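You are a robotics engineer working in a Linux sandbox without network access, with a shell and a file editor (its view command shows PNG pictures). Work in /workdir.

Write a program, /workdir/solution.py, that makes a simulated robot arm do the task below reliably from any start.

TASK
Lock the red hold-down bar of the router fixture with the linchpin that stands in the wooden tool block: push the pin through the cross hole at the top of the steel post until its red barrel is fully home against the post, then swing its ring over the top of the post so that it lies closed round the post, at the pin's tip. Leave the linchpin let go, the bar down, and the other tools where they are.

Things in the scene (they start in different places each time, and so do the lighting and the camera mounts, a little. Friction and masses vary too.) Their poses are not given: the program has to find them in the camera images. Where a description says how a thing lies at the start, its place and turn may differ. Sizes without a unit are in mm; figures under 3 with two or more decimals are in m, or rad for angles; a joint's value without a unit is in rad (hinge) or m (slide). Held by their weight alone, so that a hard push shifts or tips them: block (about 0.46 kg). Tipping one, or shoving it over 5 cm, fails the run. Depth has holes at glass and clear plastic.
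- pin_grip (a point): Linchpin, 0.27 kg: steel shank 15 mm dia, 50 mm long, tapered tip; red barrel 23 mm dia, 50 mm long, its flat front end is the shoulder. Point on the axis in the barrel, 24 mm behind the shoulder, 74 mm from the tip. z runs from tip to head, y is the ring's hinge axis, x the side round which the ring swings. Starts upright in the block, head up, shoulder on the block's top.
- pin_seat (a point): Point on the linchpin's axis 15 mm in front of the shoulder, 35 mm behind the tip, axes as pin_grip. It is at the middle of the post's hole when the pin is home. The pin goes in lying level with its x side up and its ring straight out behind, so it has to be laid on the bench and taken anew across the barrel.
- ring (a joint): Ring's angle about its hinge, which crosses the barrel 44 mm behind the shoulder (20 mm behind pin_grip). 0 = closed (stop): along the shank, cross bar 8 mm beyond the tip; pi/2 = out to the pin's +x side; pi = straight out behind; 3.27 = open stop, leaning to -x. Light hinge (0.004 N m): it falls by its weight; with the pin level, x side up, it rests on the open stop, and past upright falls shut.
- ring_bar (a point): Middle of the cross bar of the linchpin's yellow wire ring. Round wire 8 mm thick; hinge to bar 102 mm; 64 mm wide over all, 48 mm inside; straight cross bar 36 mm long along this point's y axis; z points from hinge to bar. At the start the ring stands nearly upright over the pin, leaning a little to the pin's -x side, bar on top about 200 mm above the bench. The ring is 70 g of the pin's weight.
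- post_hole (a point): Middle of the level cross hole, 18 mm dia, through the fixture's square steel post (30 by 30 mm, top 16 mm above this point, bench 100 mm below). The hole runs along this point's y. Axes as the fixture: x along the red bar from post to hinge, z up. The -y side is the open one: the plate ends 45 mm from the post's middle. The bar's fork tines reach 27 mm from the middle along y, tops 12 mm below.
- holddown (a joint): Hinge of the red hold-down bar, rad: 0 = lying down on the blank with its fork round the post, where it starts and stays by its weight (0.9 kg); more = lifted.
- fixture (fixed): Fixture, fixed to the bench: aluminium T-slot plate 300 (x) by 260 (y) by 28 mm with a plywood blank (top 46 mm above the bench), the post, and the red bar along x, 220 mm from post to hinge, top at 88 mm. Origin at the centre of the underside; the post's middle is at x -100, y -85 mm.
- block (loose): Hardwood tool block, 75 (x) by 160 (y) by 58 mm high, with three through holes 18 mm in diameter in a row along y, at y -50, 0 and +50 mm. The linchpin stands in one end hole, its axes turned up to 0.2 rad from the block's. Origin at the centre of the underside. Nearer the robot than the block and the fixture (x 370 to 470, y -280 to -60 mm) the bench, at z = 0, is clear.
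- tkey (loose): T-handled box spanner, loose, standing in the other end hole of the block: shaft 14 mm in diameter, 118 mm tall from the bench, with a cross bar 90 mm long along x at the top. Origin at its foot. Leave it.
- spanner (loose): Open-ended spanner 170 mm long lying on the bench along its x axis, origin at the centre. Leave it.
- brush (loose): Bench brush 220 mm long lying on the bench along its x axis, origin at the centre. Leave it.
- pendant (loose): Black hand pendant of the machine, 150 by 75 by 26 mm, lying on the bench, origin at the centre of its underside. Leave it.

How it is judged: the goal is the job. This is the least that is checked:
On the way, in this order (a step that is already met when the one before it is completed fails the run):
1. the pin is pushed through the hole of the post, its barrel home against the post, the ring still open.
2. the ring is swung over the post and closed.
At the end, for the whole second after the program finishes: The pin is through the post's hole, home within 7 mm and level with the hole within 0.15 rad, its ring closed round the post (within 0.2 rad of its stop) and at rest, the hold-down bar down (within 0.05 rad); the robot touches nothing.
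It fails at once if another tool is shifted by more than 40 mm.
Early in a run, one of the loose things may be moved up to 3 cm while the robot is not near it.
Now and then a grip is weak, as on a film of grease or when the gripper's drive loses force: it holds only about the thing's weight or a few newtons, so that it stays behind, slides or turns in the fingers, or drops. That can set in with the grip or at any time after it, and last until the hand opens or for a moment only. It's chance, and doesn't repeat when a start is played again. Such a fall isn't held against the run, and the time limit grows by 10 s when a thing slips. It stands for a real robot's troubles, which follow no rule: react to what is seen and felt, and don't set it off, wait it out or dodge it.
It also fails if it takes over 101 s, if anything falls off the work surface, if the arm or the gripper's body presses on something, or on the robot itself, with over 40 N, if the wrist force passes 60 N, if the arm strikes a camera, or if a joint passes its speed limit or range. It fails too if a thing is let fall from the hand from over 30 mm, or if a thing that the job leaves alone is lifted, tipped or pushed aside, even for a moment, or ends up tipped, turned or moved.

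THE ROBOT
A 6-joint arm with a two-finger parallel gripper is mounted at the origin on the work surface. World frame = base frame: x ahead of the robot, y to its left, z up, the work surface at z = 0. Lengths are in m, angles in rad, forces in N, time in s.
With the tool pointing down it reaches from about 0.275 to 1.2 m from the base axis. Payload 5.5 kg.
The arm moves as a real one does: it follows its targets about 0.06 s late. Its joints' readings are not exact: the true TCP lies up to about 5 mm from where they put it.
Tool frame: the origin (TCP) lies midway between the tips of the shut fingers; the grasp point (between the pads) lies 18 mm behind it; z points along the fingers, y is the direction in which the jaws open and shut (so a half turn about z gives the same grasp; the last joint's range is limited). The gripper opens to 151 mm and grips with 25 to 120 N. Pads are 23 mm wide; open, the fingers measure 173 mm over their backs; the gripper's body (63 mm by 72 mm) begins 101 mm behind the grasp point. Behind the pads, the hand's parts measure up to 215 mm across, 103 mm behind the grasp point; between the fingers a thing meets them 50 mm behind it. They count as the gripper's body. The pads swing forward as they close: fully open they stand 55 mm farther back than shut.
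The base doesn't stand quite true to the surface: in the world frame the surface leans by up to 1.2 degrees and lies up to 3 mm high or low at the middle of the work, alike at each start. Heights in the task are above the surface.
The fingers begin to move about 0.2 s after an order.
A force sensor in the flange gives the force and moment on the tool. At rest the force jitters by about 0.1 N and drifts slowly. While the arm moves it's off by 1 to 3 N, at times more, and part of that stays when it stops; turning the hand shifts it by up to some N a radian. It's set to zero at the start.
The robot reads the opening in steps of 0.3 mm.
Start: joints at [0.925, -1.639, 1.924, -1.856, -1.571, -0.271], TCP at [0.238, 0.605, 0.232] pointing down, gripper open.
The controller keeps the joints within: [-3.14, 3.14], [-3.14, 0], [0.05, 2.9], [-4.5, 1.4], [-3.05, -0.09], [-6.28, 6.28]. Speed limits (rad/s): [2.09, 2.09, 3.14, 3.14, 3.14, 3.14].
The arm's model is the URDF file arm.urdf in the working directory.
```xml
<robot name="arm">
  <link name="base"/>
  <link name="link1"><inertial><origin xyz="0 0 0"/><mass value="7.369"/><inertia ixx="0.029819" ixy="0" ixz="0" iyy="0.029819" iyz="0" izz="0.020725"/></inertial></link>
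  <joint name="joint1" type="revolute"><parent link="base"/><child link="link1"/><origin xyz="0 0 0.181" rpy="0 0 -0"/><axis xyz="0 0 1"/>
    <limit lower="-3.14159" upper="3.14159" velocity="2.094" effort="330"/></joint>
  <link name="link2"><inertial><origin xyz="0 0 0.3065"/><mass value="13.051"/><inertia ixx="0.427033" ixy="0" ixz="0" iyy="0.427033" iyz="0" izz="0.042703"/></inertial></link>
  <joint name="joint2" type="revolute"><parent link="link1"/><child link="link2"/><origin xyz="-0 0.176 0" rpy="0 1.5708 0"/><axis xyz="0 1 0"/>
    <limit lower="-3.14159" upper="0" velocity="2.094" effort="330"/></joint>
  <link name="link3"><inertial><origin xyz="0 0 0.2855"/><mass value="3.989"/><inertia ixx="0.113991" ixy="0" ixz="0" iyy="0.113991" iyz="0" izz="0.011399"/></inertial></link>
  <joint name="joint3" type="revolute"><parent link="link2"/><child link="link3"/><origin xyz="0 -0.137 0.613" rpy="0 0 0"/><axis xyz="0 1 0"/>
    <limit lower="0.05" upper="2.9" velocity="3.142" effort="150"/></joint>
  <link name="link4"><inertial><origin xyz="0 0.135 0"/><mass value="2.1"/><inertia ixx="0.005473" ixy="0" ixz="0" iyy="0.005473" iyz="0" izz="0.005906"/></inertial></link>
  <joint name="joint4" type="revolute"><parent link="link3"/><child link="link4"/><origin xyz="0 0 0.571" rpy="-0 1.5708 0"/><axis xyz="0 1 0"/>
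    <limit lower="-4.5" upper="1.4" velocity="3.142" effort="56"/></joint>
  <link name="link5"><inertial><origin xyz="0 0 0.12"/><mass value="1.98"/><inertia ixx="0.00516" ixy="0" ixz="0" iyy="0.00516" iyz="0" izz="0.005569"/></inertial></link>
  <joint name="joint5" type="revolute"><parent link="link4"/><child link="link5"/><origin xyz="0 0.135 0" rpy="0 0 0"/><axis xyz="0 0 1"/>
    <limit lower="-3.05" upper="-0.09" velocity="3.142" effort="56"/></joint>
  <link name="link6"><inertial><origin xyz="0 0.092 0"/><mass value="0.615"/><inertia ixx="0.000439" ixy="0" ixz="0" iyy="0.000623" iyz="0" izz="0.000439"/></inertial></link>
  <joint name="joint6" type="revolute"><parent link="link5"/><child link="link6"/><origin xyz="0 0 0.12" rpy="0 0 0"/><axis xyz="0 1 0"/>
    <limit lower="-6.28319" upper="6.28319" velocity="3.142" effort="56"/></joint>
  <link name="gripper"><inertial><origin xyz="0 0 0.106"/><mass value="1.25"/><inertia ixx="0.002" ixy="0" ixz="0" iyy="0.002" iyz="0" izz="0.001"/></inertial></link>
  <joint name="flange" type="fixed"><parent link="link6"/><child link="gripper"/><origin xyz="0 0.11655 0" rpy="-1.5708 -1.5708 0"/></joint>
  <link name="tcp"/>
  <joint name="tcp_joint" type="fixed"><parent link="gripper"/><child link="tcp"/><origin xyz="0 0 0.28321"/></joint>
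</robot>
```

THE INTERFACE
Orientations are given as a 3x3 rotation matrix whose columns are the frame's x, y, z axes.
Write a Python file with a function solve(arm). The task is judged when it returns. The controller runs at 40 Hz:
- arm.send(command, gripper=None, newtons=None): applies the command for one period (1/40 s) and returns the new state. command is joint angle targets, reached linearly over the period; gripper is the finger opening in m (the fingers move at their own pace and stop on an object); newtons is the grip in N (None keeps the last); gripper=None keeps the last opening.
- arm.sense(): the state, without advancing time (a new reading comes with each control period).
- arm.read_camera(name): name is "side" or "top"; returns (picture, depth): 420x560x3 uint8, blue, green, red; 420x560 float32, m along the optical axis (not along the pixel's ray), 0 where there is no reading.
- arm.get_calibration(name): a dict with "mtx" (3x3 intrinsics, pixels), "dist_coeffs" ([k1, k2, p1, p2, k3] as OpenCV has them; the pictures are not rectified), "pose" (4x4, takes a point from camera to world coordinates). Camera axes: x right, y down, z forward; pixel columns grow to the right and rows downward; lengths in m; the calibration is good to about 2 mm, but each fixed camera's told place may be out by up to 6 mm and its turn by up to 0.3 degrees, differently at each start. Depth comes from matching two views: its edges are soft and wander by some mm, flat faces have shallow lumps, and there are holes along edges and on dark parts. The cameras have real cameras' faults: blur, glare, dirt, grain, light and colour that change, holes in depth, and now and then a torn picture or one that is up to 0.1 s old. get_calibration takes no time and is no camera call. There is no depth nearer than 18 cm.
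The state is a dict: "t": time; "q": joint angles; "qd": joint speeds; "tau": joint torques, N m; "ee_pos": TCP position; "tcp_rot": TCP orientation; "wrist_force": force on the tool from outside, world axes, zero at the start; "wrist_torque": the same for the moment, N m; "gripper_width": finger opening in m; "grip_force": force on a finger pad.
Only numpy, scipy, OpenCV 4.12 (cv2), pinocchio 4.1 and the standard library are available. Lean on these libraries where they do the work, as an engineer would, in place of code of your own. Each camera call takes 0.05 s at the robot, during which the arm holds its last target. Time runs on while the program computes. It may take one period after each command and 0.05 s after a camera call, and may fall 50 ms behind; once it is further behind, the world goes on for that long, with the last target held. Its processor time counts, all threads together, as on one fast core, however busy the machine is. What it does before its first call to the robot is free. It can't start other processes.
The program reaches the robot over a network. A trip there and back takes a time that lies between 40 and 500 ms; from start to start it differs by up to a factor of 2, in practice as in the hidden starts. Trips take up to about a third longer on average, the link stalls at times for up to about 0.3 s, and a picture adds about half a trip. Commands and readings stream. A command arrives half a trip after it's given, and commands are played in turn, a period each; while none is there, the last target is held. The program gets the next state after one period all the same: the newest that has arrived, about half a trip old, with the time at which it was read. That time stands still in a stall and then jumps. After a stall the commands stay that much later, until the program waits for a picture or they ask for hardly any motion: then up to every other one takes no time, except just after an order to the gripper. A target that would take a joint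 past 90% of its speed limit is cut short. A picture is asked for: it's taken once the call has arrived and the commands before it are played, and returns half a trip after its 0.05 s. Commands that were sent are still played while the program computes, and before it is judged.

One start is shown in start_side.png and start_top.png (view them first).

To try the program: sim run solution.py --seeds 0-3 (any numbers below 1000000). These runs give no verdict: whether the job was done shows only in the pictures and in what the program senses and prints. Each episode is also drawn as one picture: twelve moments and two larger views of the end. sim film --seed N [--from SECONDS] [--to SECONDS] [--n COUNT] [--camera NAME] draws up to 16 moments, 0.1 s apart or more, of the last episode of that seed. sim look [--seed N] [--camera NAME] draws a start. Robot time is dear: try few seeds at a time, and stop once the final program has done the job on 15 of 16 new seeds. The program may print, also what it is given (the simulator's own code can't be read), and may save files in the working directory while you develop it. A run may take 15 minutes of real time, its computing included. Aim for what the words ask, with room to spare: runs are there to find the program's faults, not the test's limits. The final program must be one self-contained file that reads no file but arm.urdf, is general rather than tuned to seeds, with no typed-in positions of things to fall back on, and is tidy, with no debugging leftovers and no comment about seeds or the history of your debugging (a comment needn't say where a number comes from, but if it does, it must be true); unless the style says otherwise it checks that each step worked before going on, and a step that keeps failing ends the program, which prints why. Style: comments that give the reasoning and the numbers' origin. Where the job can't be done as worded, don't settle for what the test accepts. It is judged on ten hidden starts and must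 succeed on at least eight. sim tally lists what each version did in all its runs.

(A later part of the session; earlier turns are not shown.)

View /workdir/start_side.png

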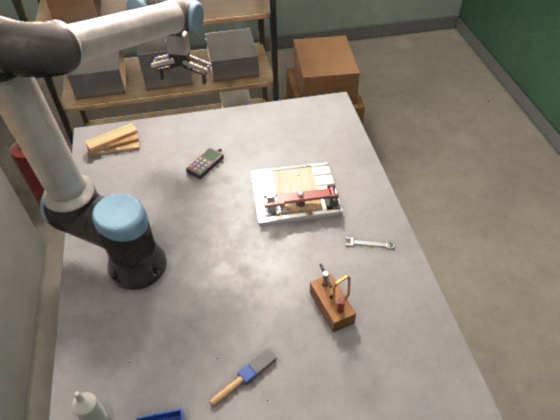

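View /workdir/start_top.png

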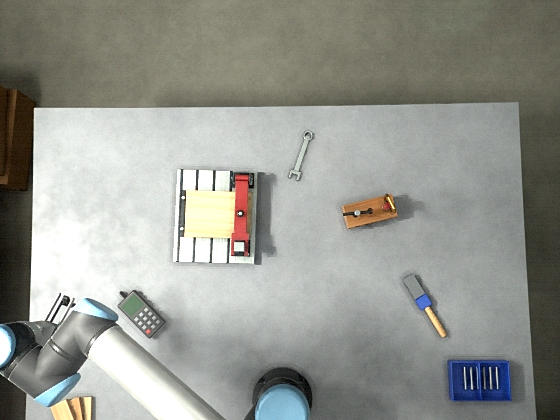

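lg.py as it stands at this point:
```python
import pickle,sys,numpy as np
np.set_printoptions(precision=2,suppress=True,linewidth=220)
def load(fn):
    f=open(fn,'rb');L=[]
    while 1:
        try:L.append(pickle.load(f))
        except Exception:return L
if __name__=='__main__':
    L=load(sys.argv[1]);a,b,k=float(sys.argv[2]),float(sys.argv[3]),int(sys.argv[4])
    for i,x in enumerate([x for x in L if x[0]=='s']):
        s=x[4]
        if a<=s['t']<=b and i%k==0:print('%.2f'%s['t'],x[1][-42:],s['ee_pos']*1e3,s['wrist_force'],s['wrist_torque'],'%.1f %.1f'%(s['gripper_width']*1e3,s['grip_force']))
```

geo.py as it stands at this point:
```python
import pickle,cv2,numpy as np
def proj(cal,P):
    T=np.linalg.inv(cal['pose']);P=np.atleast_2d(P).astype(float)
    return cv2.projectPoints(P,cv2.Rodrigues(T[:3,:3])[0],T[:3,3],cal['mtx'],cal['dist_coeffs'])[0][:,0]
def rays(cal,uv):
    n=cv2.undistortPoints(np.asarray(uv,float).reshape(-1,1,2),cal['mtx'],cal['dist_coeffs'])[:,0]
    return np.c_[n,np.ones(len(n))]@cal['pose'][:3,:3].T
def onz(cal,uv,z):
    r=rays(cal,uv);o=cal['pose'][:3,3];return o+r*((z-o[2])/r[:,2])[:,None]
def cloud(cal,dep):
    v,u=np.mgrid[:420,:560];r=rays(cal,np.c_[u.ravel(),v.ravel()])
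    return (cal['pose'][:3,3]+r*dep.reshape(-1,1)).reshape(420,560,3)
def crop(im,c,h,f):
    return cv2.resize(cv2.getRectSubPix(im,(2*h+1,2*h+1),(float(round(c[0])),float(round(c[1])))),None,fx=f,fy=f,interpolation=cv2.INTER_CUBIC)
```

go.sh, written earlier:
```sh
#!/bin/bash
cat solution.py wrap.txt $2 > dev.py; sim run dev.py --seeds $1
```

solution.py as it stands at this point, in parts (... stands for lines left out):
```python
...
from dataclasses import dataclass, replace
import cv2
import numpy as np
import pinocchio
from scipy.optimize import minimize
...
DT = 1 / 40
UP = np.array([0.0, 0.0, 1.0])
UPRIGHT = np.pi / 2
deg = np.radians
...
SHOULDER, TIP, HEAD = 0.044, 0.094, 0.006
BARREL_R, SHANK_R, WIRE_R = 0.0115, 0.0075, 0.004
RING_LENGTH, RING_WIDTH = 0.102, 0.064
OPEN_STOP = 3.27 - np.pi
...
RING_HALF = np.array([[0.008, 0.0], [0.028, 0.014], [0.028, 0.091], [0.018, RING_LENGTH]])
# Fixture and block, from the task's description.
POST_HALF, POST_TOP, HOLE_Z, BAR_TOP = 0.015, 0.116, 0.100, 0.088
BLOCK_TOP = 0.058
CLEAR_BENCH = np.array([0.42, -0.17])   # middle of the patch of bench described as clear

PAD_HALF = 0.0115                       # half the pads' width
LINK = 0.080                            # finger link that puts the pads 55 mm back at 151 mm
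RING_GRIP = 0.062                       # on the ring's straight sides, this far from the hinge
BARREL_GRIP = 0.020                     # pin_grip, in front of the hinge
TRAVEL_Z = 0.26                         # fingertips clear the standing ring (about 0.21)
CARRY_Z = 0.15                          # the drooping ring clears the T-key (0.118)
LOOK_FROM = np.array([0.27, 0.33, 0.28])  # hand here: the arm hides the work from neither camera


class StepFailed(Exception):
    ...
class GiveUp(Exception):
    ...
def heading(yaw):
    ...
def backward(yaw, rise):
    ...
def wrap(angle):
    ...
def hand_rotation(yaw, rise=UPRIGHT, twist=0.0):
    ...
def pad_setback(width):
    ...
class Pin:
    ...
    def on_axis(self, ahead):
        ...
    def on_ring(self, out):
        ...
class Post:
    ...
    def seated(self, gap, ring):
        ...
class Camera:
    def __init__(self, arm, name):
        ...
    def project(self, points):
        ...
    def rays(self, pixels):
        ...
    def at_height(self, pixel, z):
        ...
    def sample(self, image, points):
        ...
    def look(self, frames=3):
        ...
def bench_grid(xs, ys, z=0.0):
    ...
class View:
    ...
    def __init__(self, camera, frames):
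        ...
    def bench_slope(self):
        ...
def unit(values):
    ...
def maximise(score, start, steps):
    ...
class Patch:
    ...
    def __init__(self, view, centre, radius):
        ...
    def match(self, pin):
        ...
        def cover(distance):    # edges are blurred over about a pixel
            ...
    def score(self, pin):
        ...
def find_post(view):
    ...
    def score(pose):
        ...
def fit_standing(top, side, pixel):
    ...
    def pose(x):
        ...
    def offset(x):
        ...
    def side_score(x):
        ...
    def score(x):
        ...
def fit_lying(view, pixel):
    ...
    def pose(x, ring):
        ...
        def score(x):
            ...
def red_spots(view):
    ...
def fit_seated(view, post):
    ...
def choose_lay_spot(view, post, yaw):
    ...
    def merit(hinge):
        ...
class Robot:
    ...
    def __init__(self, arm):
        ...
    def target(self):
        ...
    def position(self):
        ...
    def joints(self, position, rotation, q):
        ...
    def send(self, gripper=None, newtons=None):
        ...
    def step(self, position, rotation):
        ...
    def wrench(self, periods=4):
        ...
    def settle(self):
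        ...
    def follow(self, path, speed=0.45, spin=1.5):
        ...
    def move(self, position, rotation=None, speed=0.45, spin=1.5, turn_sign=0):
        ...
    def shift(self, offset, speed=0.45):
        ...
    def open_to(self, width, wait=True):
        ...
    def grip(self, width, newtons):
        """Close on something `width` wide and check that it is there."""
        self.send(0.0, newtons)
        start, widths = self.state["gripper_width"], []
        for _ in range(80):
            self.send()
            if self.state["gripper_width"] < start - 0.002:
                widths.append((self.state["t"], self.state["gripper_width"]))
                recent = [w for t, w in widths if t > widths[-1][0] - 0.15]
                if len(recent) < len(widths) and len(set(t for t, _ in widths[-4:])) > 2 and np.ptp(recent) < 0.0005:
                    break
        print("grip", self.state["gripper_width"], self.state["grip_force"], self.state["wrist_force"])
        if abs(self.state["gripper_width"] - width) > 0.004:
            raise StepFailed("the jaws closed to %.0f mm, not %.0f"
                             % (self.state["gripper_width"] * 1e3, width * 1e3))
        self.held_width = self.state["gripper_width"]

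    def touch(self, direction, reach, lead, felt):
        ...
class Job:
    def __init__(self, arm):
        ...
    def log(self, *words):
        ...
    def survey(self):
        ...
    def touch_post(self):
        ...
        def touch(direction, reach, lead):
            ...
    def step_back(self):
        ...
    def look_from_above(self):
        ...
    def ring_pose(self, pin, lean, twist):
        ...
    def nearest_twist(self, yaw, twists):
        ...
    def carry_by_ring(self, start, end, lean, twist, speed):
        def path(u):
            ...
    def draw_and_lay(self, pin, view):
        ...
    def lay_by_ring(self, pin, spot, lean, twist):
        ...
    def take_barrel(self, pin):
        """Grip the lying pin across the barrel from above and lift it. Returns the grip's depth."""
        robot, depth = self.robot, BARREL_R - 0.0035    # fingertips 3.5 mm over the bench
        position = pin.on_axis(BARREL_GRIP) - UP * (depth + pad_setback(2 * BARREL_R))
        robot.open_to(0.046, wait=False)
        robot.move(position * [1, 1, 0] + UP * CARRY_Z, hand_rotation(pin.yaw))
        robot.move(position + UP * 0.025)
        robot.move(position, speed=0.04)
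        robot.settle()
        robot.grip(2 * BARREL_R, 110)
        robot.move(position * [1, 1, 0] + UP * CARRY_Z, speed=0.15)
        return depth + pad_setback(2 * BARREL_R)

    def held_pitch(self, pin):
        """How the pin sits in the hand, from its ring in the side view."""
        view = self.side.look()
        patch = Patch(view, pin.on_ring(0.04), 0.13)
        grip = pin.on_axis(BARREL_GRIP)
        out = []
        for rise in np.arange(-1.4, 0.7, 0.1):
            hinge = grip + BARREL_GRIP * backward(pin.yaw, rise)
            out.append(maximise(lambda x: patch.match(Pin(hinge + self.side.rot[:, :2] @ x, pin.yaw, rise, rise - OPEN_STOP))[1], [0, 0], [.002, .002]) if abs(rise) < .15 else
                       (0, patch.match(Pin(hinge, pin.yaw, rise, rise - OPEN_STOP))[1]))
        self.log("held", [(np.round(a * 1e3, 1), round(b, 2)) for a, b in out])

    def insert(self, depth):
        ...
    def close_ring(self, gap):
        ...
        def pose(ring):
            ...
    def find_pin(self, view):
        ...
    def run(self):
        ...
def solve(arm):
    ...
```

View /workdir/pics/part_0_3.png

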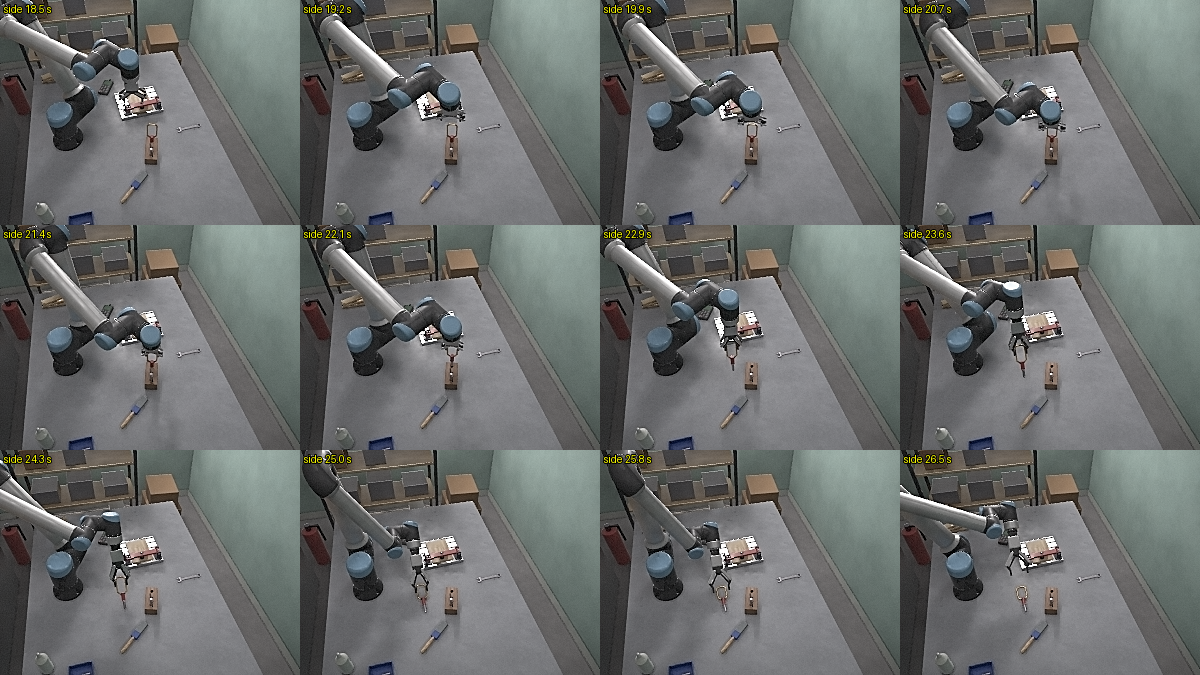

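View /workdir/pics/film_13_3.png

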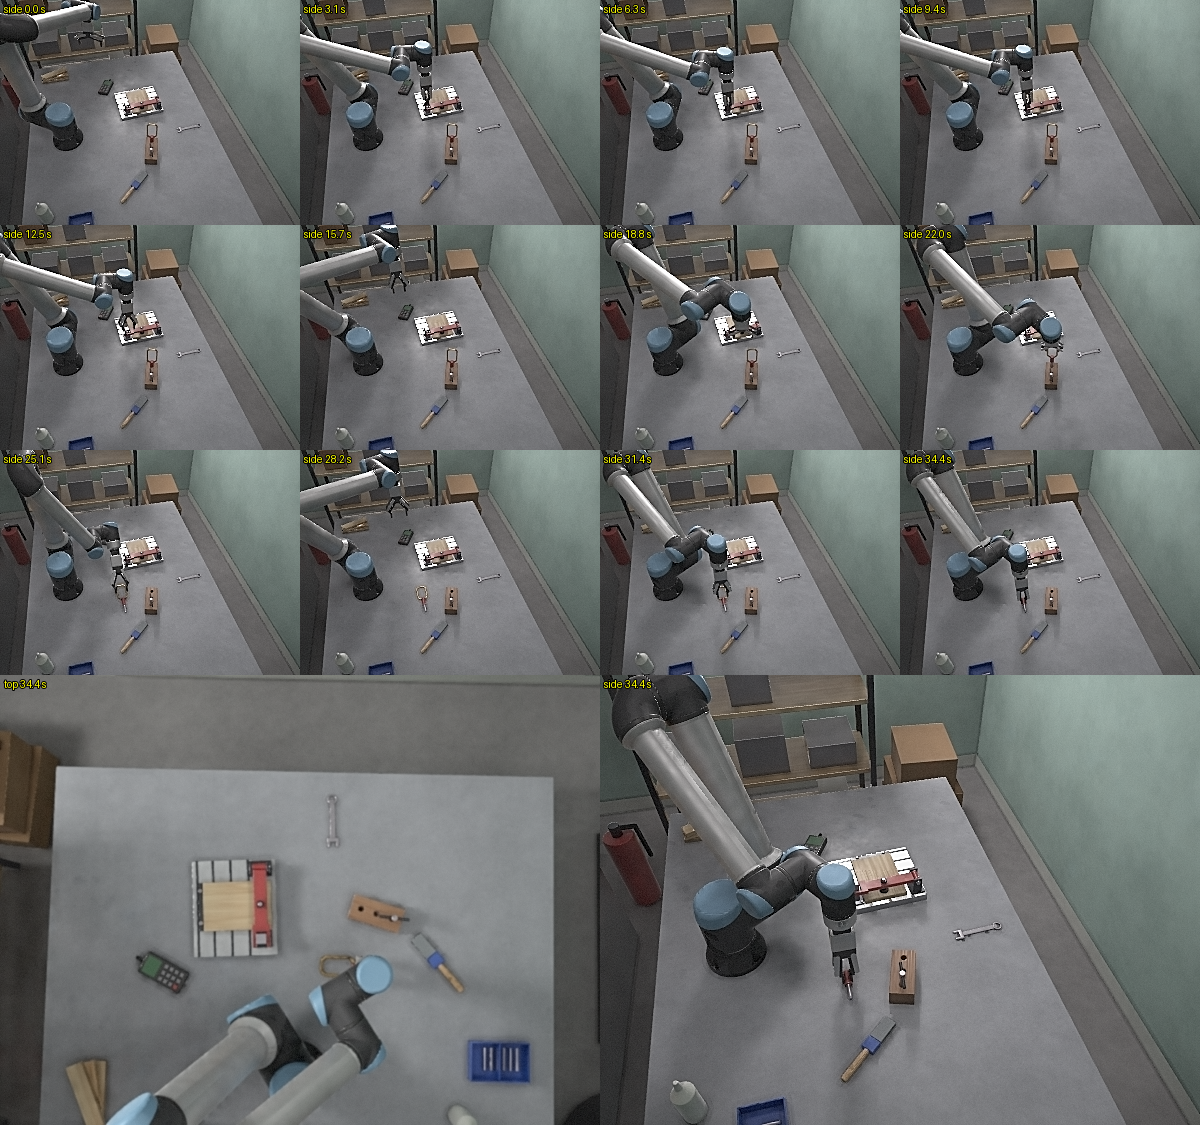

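```bash
cd /workdir; cat > x1.txt <<'E'
def take_barrel(self, pin):
    r=self.robot
    p=pin.on_axis(BARREL_GRIP)*[1,1,0]
    r.open_to(.046,False)
    r.move(p+UP*.15,hand_rotation(pin.yaw))
    q=p+heading(pin.yaw)*.11
    r.move(q+UP*.03)
    Z={}
    for w,z in((0,.002),(.023,.001),(.04,-.001),(.064,-.005)):
        r.open_to(w);r.move(q+UP*z)
        Z[w]=r.touch(-UP,.012,.0006,lambda c:r.state['grip_force']>.5)[2];print(w,Z[w]*1e3);r.shift(UP*.012)
    r.open_to(.04);r.shift(UP*.03);r.move(p+UP*.04)
    for h,N in((.001,40),(.001,80),(.001,120),(.003,60)):
        r.move(p+UP*(Z[.023]+h),speed=.04);r.settle();r.send(0,N)
        for i in range(30):r.send()
        print(h,N,r.state['gripper_width'],r.state['grip_force'],r.state['wrist_force'],r.position()*1e3)
        r.shift(UP*.01);r.settle();r.wrench(8);print('   up',r.state['gripper_width'],r.state['wrist_force'])
        self.side.look(1)
        r.move(p+UP*(Z[.023]+h+.001));r.open_to(.04)
    raise GiveUp('x')
Job.take_barrel=take_barrel
E
./go.sh 3 x1.txt
```

```text
seed 3: ran (58.83 s, 0.53 s of it while the program computed)
  peaks (forces smoothed over 0.04 s; joint_speed as a share of its limit): {'wrist_N': 28.66, 'joint_speed': 0.74}
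  printed:
    LOG data/r_2143606641.pkl
      1.0 s: post seen Post(hole=array([0.411, 0.111, 0.1  ]), yaw=1.6317216053017347) [-0.005 -0.014]
     14.1 s: post felt [-2.513  5.932  0.   ] [0.028 0.084 6.887]
     16.8 s: [(Pin(hinge=array([ 0.509, -0.184,  0.102]), yaw=-1.8571457930163047, rise=1.5707963267948966, ring=1.4461152195973557), 0.7538260947012957), (Pin(hinge=array([0.228, 0.371, 0.011]), yaw=0.6396509746179281, rise=0.0, ring=3.141592653589793), 0.3296960444029012)]
     16.8 s: lay at [ 0.33  -0.17   0.011]
    grip 0.06119 72.97572403520462 [-1.852  0.106  8.8  ]
     22.3 s: lifted [  1.688   0.015 -10.461] 75.11702881529345
     25.4 s: laid [-0.565 -0.295 -2.816] 75.37123692265595 0.06119
     28.8 s: [(Pin(hinge=array([ 0.327, -0.169,  0.011]), yaw=-1.5743529419643918, rise=0.0, ring=-0.07), 0.933324789146768), (Pin(hinge=array([0.266, 0.404, 0.011]), yaw=-2.3054204942067424, rise=0.0, ring=-0.07), 0.31583550363650864)]
    0 -1.968777846894398
    0.023 -2.7971158139822903
    0.04 -4.550191157702297
    0.064 -8.770318580420764
    0.001 40 0.0203 39.678674675524235 [-1.873 -2.774  5.752] [ 327.724 -189.649   -1.398]
       up 0.02001 [-1.337 -2.609 -3.666]
    0.001 80 0.01711 81.8882529437542 [-1.056 -1.859 11.872] [ 328.072 -190.142   -0.961]
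       up 0.01711 [-1.831 -2.934 -3.499]
    0.001 120 0.01276 129.2803430557251 [-1.214 -1.257 21.519] [ 328.559 -190.814   -0.339]
       up 0.01218 [-1.763 -3.184 -4.014]
    0.003 60 0.01856 60.5937746912241 [-2.07  -2.723  8.679] [ 327.898 -189.903    0.831]
       up 0.01827 [-1.643 -3.588 -4.467]
    Stopped: x
seed 3 drawn, picture: /workdir/pics/film_14_3.png
1 run
```

```bash
cd /workdir; python3 - <<'E'
s=open('solution.py').read()
s=s.replace('''        if abs(self.state["gripper_width"] - width) > 0.004:''','''        if not width - FLEX * newtons - 0.003 < self.state["gripper_width"] < width + 0.003:''')
s=s.replace('''RING_GRIP = 0.062''','''FLEX = 0.075e-3                         # m/N: the opening reads less under load (measured)
RING_GRIP = 0.062''')
a=s.index("        robot, depth = self.robot, BARREL_R");b=s.index("    def held_pitch")
s=s[:a]+'''        robot, jaws = self.robot, 0.046
        spot = pin.on_axis(BARREL_GRIP) * [1, 1, 0]
        robot.open_to(jaws, wait=False)
        robot.move(spot + UP * CARRY_Z, hand_rotation(pin.yaw))
        robot.move(spot + UP * 0.03)
        robot.move(spot + UP * (0.005 - pad_setback(jaws)), speed=0.05)
        contact = robot.touch(-UP, 0.011, 0.0006, lambda change: robot.state["grip_force"] > 0.5)
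        if contact is None:
            raise StepFailed("no bench under the pin")
        bench, clearance = contact[2] + pad_setback(jaws), 0.001
        self.log("bench", bench * 1e3)
        robot.move(spot + UP * (bench + clearance))
        robot.grip(2 * BARREL_R, 70)
        robot.move(spot + UP * CARRY_Z, speed=0.15)
        return BARREL_R - clearance

'''+s[b:]
open('solution.py','w').write(s)
E
./go.sh 3
```

```text
seed 3: ran (62.43 s, 0.62 s of it while the program computed)
  peaks (forces smoothed over 0.04 s; joint_speed as a share of its limit): {'wrist_N': 24.41, 'joint_speed': 0.74}
  printed:
    LOG data/r_2233207910.pkl
      1.0 s: post seen Post(hole=array([0.411, 0.111, 0.1  ]), yaw=1.6317216053017347) [-0.005 -0.014]
     14.1 s: post felt [-2.513  5.932  0.   ] [0.028 0.084 6.887]
     16.8 s: [(Pin(hinge=array([ 0.509, -0.184,  0.102]), yaw=-1.8571457930163047, rise=1.5707963267948966, ring=1.4461152195973557), 0.7538260947012957), (Pin(hinge=array([0.228, 0.371, 0.011]), yaw=0.6396509746179281, rise=0.0, ring=3.141592653589793), 0.3296960444029012)]
     16.8 s: lay at [ 0.33  -0.17   0.011]
    grip 0.06119 72.97572403520462 [-1.852  0.106  8.8  ]
     22.3 s: lifted [  1.688   0.015 -10.461] 75.11702881529345
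     25.4 s: laid [-0.565 -0.295 -2.816] 75.37123692265595 0.06119
     28.8 s: [(Pin(hinge=array([ 0.327, -0.169,  0.011]), yaw=-1.5743529419643918, rise=0.0, ring=-0.07), 0.933324789146768), (Pin(hinge=array([0.266, 0.404, 0.011]), yaw=-2.3054204942067424, rise=0.0, ring=-0.07), 0.31583550363650864)]
     35.4 s: bench -2.015143965801323
    grip 0.01798 71.08791589736938 [-2.161 -1.888  9.779]
     41.8 s: held [(0.0, 0.14), (0.0, 0.17), (0.0, 0.22), (0.0, 0.26), (0.0, 0.25), (0.0, 0.26), (0.0, 0.29), (0.0, 0.32), (0.0, 0.36), (0.0, 0.41), (0.0, 0.45), (0.0, 0.5), (0.0, 0.57), (array([-0.2, -2.4]), 0.69), (array([0.3, 3.4]), 0.7), (array([0.9, 9.9]), 0.7), (0.0, 0.35), (0.0, 0.27), (0.0, 0.16), (0.0, 0.08), (0.0, 0.06)]
     43.6 s: gauge [-0.171  0.054  0.436]
     50.6 s: pushed 2.8287447282072473 [  0.439 -12.782  -1.523] [0. 0. 0.]
     61.1 s: (0.002368743896484375, 3.0792963584237776, array([0.773, 0.773]))
seed 3 drawn, picture: /workdir/pics/film_15_3.png
1 run
```

```bash
cd /workdir; python3 lg.py data/r_2233207910.pkl 43 44 2;python3 lg.py data/r_2233207910.pkl 45 59 7; sim film --seed 3 --from 50 --to 59 --n 16; cat > ims.py <<'E'
import sys,cv2,numpy as np
from lg import load
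from geo import *
L=load(sys.argv[1]);cal={x[1]:x[2] for x in L if x[0]=='cal'};P=[float(v) for v in sys.argv[2].split(',')];o=[];last=None
for x in L:
    if x[0]=='im' and (last is None or x[1]!=last[1] or x[2]-last[2]>1):
        im=crop(x[3],proj(cal[x[1]],P)[0],int(sys.argv[3]),1);im=cv2.resize(im,(420,420),interpolation=cv2.INTER_CUBIC);cv2.putText(im,'%.1f'%x[2],(5,20),0,.7,(0,255,255),2);o.append(im)
    if x[0]=='im':last=x
o=o[2:][-12:]
while len(o)%4:o.append(0*o[0])
cv2.imwrite('z.png',np.vstack([np.hstack(o[i:i+4]) for i in range(0,len(o),4)]))
E
python3 ims.py data/r_2233207910.pkl .41,.06,.1 50
```

View /workdir/z.png

View /workdir/pics/film_15_3.png

```text
43.02 solve/run/insert/touch/step [412.85  54.71 118.89] [-0.82 -0.01 -3.44] [ 0.06 -0.01  0.  ] 17.7 71.7
43.08 solve/run/insert/touch/step [412.84  54.71 118.68] [-0.79  0.36 -3.37] [ 0.06 -0.02 -0.01] 17.7 71.7
43.13 solve/run/insert/touch/step [412.85  54.7  118.51] [-0.66 -0.   -3.16] [0.06 0.   0.01] 17.7 71.7
43.18 solve/run/insert/touch/step [412.85  54.71 118.34] [-0.57  0.52 -2.48] [ 0.07 -0.01  0.02] 17.7 71.7
43.23 solve/run/insert/touch/step [412.86  54.7  118.17] [-0.63  0.18 -2.62] [ 0.07 -0.02  0.  ] 17.7 71.7
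43.28 solve/run/insert/touch/step [412.84  54.7  117.98] [-0.79  0.31 -2.31] [ 0.06 -0.01  0.01] 17.7 71.7
43.33 solve/run/insert/touch/step [412.87  54.68 117.83] [-1.11  0.02 -1.86] [0.09 0.02 0.01] 17.7 71.8
43.38 solve/run/insert/touch/step [412.89  54.68 117.68] [-1.38 -0.   -1.4 ] [0.13 0.08 0.02] 17.7 71.9
43.42 solve/run/insert/touch/step [412.91  54.67 117.56] [-1.24  0.04 -0.83] [0.14 0.11 0.03] 17.7 72.0
43.48 solve/solve/run/insert/touch [412.96  54.65 117.41] [-1.29  0.02  0.12] [0.19 0.17 0.03] 17.7 72.1
43.53 solve/solve/run/insert/touch [413.01  54.63 117.29] [-1.54  0.35  0.58] [0.21 0.21 0.03] 17.7 72.1
43.58 solve/solve/run/insert/touch [412.96  54.66 117.38] [ 0.04 -0.21 -2.08] [ 0.17 -0.25 -0.03] 17.7 72.0
43.62 solve/solve/run/insert/touch [412.84  54.73 118.43] [-0.42 -0.3  -2.46] [0.07 0.01 0.01] 17.7 71.7
43.68 insert/shift/move/follow/step [413.    54.67 118.99] [-1.06 -0.43 -3.37] [ 0.05 -0.03  0.  ] 17.7 71.7
43.73 insert/shift/move/follow/step [412.95  54.69 119.  ] [-1.36 -0.02 -3.31] [0.06 0.01 0.01] 17.7 71.7
43.78 insert/shift/move/follow/step [412.87  54.7  118.93] [-1.19 -0.29 -3.66] [0.07 0.01 0.01] 17.7 71.7
43.83 insert/shift/move/follow/step [412.85  54.7  118.95] [-1.31 -0.38 -3.78] [ 0.07 -0.01  0.01] 17.7 71.7
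43.88 run/insert/move/follow/step [412.75  54.75 119.27] [-1.13 -0.06 -4.41] [ 0.07 -0.01  0.01] 17.7 71.7
43.92 run/insert/move/follow/step [412.74  54.77 120.15] [-0.81  0.16 -3.64] [0.08 0.   0.01] 17.7 71.7
43.97 run/insert/move/follow/step [412.82  54.76 121.08] [-0.73 -0.67 -2.79] [ 0.06 -0.01  0.01] 17.7 71.7
45.08 solve/solve/run/insert/step [414.69  22.54  94.87] [-0.62 -0.18 -3.  ] [ 0.01 -0.01  0.  ] 17.7 71.7
45.24 solve/solve/run/insert/step [414.6   23.91  94.85] [-0.1  -0.33 -3.18] [ 0.07 -0.01 -0.01] 17.7 71.7
45.43 solve/solve/run/insert/step [414.48  25.71  94.81] [-0.83  0.43 -3.54] [ 0.08 -0.01 -0.  ] 17.7 71.7
45.60 solve/solve/run/insert/step [414.38  27.31  94.79] [-1.23 -0.18 -3.39] [ 0.06 -0.01  0.01] 17.7 71.7
45.78 solve/solve/run/insert/step [414.29  29.04  94.78] [-0.54 -0.22 -3.55] [ 0.06 -0.01  0.01] 17.7 71.7
45.95 solve/solve/run/insert/step [414.18  30.67  94.74] [-0.53 -0.17 -3.12] [ 0.05 -0.01  0.01] 17.7 71.7
46.12 solve/solve/run/insert/step [414.08  32.33  94.72] [-1.11 -0.91 -3.7 ] [ 0.05 -0.01  0.02] 17.7 71.7
46.30 solve/solve/run/insert/step [413.97  34.01  94.69] [-0.68 -0.33 -3.32] [ 0.06 -0.    0.01] 17.7 71.7
46.48 solve/solve/run/insert/step [413.87  35.69  94.67] [-0.1  -0.84 -3.32] [ 0.05 -0.01  0.  ] 17.7 71.7
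46.66 solve/solve/run/insert/step [413.77  37.44  94.66] [-0.59 -0.84 -2.94] [ 0.05 -0.01 -0.  ] 17.7 71.7
46.83 solve/solve/run/insert/step [413.65  39.03  94.61] [-0.23 -0.69 -3.3 ] [ 0.05 -0.    0.01] 17.7 71.7
47.01 solve/solve/run/insert/step [413.57  40.78  94.61] [-0.74 -0.23 -3.08] [ 0.06 -0.02  0.  ] 17.7 71.7
47.17 solve/solve/run/insert/step [413.47  42.37  94.59] [-0.05 -0.43 -3.6 ] [ 0.05 -0.02  0.01] 17.7 71.7
47.36 solve/solve/run/insert/step [413.36  44.12  94.57] [-0.9  -0.52 -3.66] [ 0.05 -0.01  0.  ] 17.7 71.7
47.52 solve/solve/run/insert/step [413.24  46.26  94.55] [-0.85 -0.38 -3.52] [ 0.04 -0.01  0.01] 17.7 71.7
47.71 solve/solve/run/insert/step [413.02  49.71  94.49] [-0.5  -0.45 -2.7 ] [ 0.04 -0.01 -0.  ] 17.7 71.7
47.88 solve/solve/run/insert/step [412.83  52.93  94.44] [ 0.14 -0.19 -3.27] [ 0.07 -0.02  0.  ] 17.7 71.7
48.06 solve/solve/run/insert/step [412.62  56.29  94.4 ] [-0.78 -0.49 -3.89] [ 0.06 -0.02 -0.01] 17.7 71.7
48.23 solve/solve/run/insert/step [412.43  59.35  94.35] [-0.45 -0.33 -3.26] [ 0.04 -0.01  0.  ] 17.7 71.7
48.41 solve/solve/run/insert/step [412.21  62.78  94.29] [-0.21  0.03 -2.78] [ 0.06 -0.02  0.01] 17.7 71.7
48.58 solve/solve/run/insert/step [412.15  64.03  94.29] [-0.9   0.42 -3.18] [-0.01 -0.    0.  ] 17.7 71.7
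48.76 solve/solve/run/insert/step [412.05  65.62  94.27] [-0.99 -0.09 -3.14] [ 0.07 -0.01  0.01] 17.7 71.7
48.93 solve/solve/run/insert/step [411.96  67.27  94.26] [-0.66 -0.   -3.25] [ 0.06 -0.02 -0.  ] 17.7 71.7
49.10 solve/solve/run/insert/step [411.85  68.86  94.22] [-0.6  -0.77 -3.57] [ 0.05 -0.03 -0.  ] 17.7 71.7
49.27 solve/solve/run/insert/step [411.74  70.54  94.19] [-0.52 -0.64 -3.07] [ 0.07 -0.02  0.  ] 17.7 71.7
49.46 solve/solve/run/insert/step [411.64  72.26  94.16] [-0.63 -0.22 -2.23] [ 0.08 -0.02  0.01] 17.7 71.7
49.62 solve/solve/run/insert/step [411.54  73.85  94.15] [-0.48 -0.55 -3.34] [ 0.04 -0.02  0.01] 17.7 71.7
49.79 solve/solve/run/insert/step [411.44  75.41  94.11] [-0.44 -0.48 -3.07] [ 0.05 -0.02  0.01] 17.7 71.7
49.98 solve/solve/run/insert/step [411.33  77.21  94.1 ] [-0.63 -0.61 -3.83] [ 0.07 -0.01 -0.01] 17.7 71.7
50.16 solve/solve/run/insert/step [411.24  78.85  94.08] [-0.66 -0.55 -3.37] [ 0.07 -0.01 -0.  ] 17.7 71.7
50.33 solve/solve/run/insert/step [411.14  80.4   94.05] [-0.92 -0.56 -3.25] [ 0.06 -0.    0.  ] 17.7 71.7
50.51 solve/solve/run/insert/step [411.05  81.9   94.06] [-0.38 -6.95 -4.44] [-2.41 -0.12  0.07] 17.7 71.7
50.67 solve/solve/run/insert/open_to [411.08  82.25  94.2 ] [  0.45 -21.79  -6.34] [-8.23 -0.25  0.17] 17.7 71.8
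50.86 solve/solve/run/insert/open_to [411.13  81.7   94.09] [-0.61 -0.61 -3.5 ] [-0.24 -0.05  0.02] 17.7 72.3
51.03 solve/solve/run/insert/open_to [411.19  81.75  94.16] [-0.86  0.45 -0.62] [ 0.04 -0.02  0.01] 30.7 0.0
51.21 insert/shift/move/follow/step [411.29  81.75  94.26] [-0.24  0.48 -0.36] [ 0.04 -0.01  0.01] 40.0 0.0
51.38 insert/shift/move/follow/step [410.77  81.95  97.58] [-0.87 -0.41 -4.41] [0.04 0.02 0.01] 40.0 0.0
51.56 solve/solve/run/close_ring/open_to [411.4   82.38 136.62] [0.04 1.02 0.37] [ 0.04 -0.03  0.01] 40.0 0.0
51.73 run/close_ring/move/follow/step [412.19  82.49 154.93] [-1.01 -0.07 -0.22] [0.03 0.   0.01] 40.0 0.0
51.91 run/close_ring/move/follow/step [411.64  82.15 154.14] [-0.38  0.14 -0.82] [ 0.07 -0.01  0.  ] 34.8 0.0
52.08 run/close_ring/move/follow/step [411.82  79.2  153.03] [-0.91  0.6  -0.76] [ 0.06  0.   -0.  ] 26.1 0.0
52.25 run/close_ring/move/follow/step [412.12  72.64 150.57] [-0.87  0.99  0.09] [-0.02  0.1   0.01] 26.1 0.0
52.43 run/close_ring/move/follow/step [412.82  60.72 146.32] [-2.77  1.18 -0.2 ] [-0.23  0.26  0.02] 26.1 0.0
52.61 run/close_ring/move/follow/step [413.71  45.23 140.77] [-1.35  2.57 -0.51] [-0.53  0.39  0.03] 26.1 0.0
52.77 run/close_ring/move/follow/step [414.68  27.81 134.4 ] [-1.2   0.4   0.52] [-0.87  0.49  0.04] 26.1 0.0
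52.96 run/close_ring/move/follow/step [415.95   7.25 127.09] [-1.82  0.27  0.53] [-1.3   0.49  0.04] 26.1 0.0
53.13 run/close_ring/move/follow/step [417.11 -11.81 120.26] [-3.5  -1.11  0.43] [-1.69  0.39  0.05] 26.1 0.0
53.31 run/close_ring/move/follow/step [418.11 -28.63 114.18] [-1.36 -0.4   0.02] [-1.97  0.24  0.04] 26.1 0.0
53.48 run/close_ring/move/follow/step [418.93 -41.88 109.34] [-2.22 -1.22 -0.62] [-2.18  0.05  0.02] 26.1 0.0
53.66 run/close_ring/move/follow/step [419.47 -50.75 106.1 ] [-1.87 -0.62  0.36] [-2.24 -0.06  0.01] 26.1 0.0
53.83 run/close_ring/move/follow/step [419.73 -55.28 104.45] [-2.71 -1.16 -0.9 ] [-2.28 -0.12  0.03] 26.1 0.0
54.00 run/close_ring/move/follow/step [419.79 -56.49 104.03] [-2.86 -1.1   0.18] [-2.26 -0.12  0.03] 26.1 0.0
54.18 run/close_ring/move/follow/step [419.8  -55.24 102.6 ] [-2.21 -2.05  1.62] [-2.21 -0.11  0.03] 26.1 0.0
54.35 run/close_ring/move/follow/step [419.13 -44.49  91.47] [-2.24 -1.64  0.76] [-2.24 -0.11  0.04] 26.1 0.0
54.53 run/close_ring/move/follow/step [417.69 -26.52  73.23] [-3.35 -1.43 -1.41] [-2.24 -0.12  0.05] 26.1 0.0
54.70 solve/run/close_ring/follow/step [417.03 -18.38  65.  ] [-2.46 -0.29 -0.77] [-2.24 -0.12  0.05] 26.1 0.0
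54.88 solve/run/close_ring/follow/step [417.19 -18.21  64.71] [-3.18 -1.45 -0.16] [-2.24 -0.11  0.04] 26.1 0.0
55.04 solve/run/close_ring/follow/step [417.21 -18.57  65.89] [-3.12 -1.24 -0.51] [-2.25 -0.11  0.05] 26.1 0.0
55.23 solve/run/close_ring/follow/step [417.3 -19.9  69.8] [-2.86 -1.35 -0.72] [-2.29 -0.12  0.03] 26.1 0.0
55.41 solve/run/close_ring/follow/step [417.46 -22.25  77.59] [-2.87 -0.18 -1.87] [-2.32 -0.12  0.04] 26.1 0.2
55.58 solve/run/close_ring/follow/step [417.68 -24.42  88.76] [-2.57 -1.44 -1.66] [-2.15 -0.11  0.05] 26.1 0.2
55.76 solve/run/close_ring/follow/step [417.83 -25.05 105.67] [-3.25 -2.32 -1.66] [-1.9  -0.09  0.04] 26.1 0.2
55.93 solve/run/close_ring/follow/step [417.77 -21.73 125.49] [-2.76 -1.25 -0.17] [-1.55 -0.08  0.03] 26.1 0.2
56.11 solve/run/close_ring/follow/step [417.36 -12.26 146.09] [-2.27 -2.78 -1.5 ] [-1.27 -0.07  0.02] 26.1 0.3
56.27 solve/run/close_ring/follow/step [416.64   2.97 164.36] [-2.81 -2.75  0.72] [-1.02 -0.06  0.03] 26.1 0.6
56.46 solve/run/close_ring/follow/step [415.2   26.45 179.27] [-3.32 -1.94  0.17] [-0.14 -0.02  0.02] 26.1 0.2
56.63 solve/run/close_ring/follow/step [413.75  48.54 186.98] [-4.15 -0.62  0.16] [ 0.61  0.05 -0.01] 26.1 0.0
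56.80 solve/run/close_ring/follow/step [412.75  65.27 189.82] [-2.51 -1.67 -0.24] [1.11 0.07 0.  ] 26.1 0.0
56.98 solve/run/close_ring/follow/step [411.51  86.81 185.33] [-3.42 -0.83 -0.52] [ 1.63  0.12 -0.01] 26.1 0.0
57.15 solve/run/close_ring/follow/step [410.16 107.34 173.88] [-3.46 -0.41 -0.47] [ 2.04  0.15 -0.04] 26.1 0.0
57.33 solve/run/close_ring/follow/step [409.02 122.93 159.77] [-3.19 -0.42 -1.  ] [ 2.43  0.15 -0.01] 26.1 0.1
57.49 solve/run/close_ring/follow/step [408.38 133.42 149.28] [-2.53 -1.7  -1.87] [ 2.66  0.16 -0.02] 26.1 0.1
57.68 solve/run/close_ring/follow/step [407.81 141.38 138.36] [-2.23 -2.11 -2.38] [ 2.82  0.17 -0.03] 26.1 0.1
57.85 solve/run/close_ring/follow/step [407.53 145.18 131.58] [-3.02 -1.48 -2.04] [ 2.91  0.18 -0.03] 26.1 0.1
58.03 solve/run/close_ring/follow/step [407.4  147.19 127.4 ] [-3.09 -1.01 -1.97] [ 2.94  0.17 -0.02] 26.1 0.1
58.21 close_ring/shift/move/follow/step [407.37 147.83 125.95] [-2.97 -0.97 -1.  ] [ 2.92  0.17 -0.04] 26.1 0.1
58.38 close_ring/shift/move/follow/step [407.39 147.94 125.84] [-3.07 -1.36 -0.89] [ 2.89  0.18 -0.02] 26.1 0.1
58.56 close_ring/shift/move/follow/step [407.21 150.58 125.62] [-2.22 -2.3  -1.06] [ 2.87  0.16 -0.03] 26.1 0.1
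58.73 close_ring/shift/move/follow/step [406.75 158.38 124.9 ] [-3.04 -1.95 -1.76] [ 2.78  0.17 -0.03] 26.1 0.0
58.90 close_ring/shift/move/follow/step [406.27 167.06 124.1 ] [-3.36 -1.86 -0.81] [ 2.81  0.16 -0.03] 26.1 0.0
picture: /workdir/pics/part_1_3.png
```

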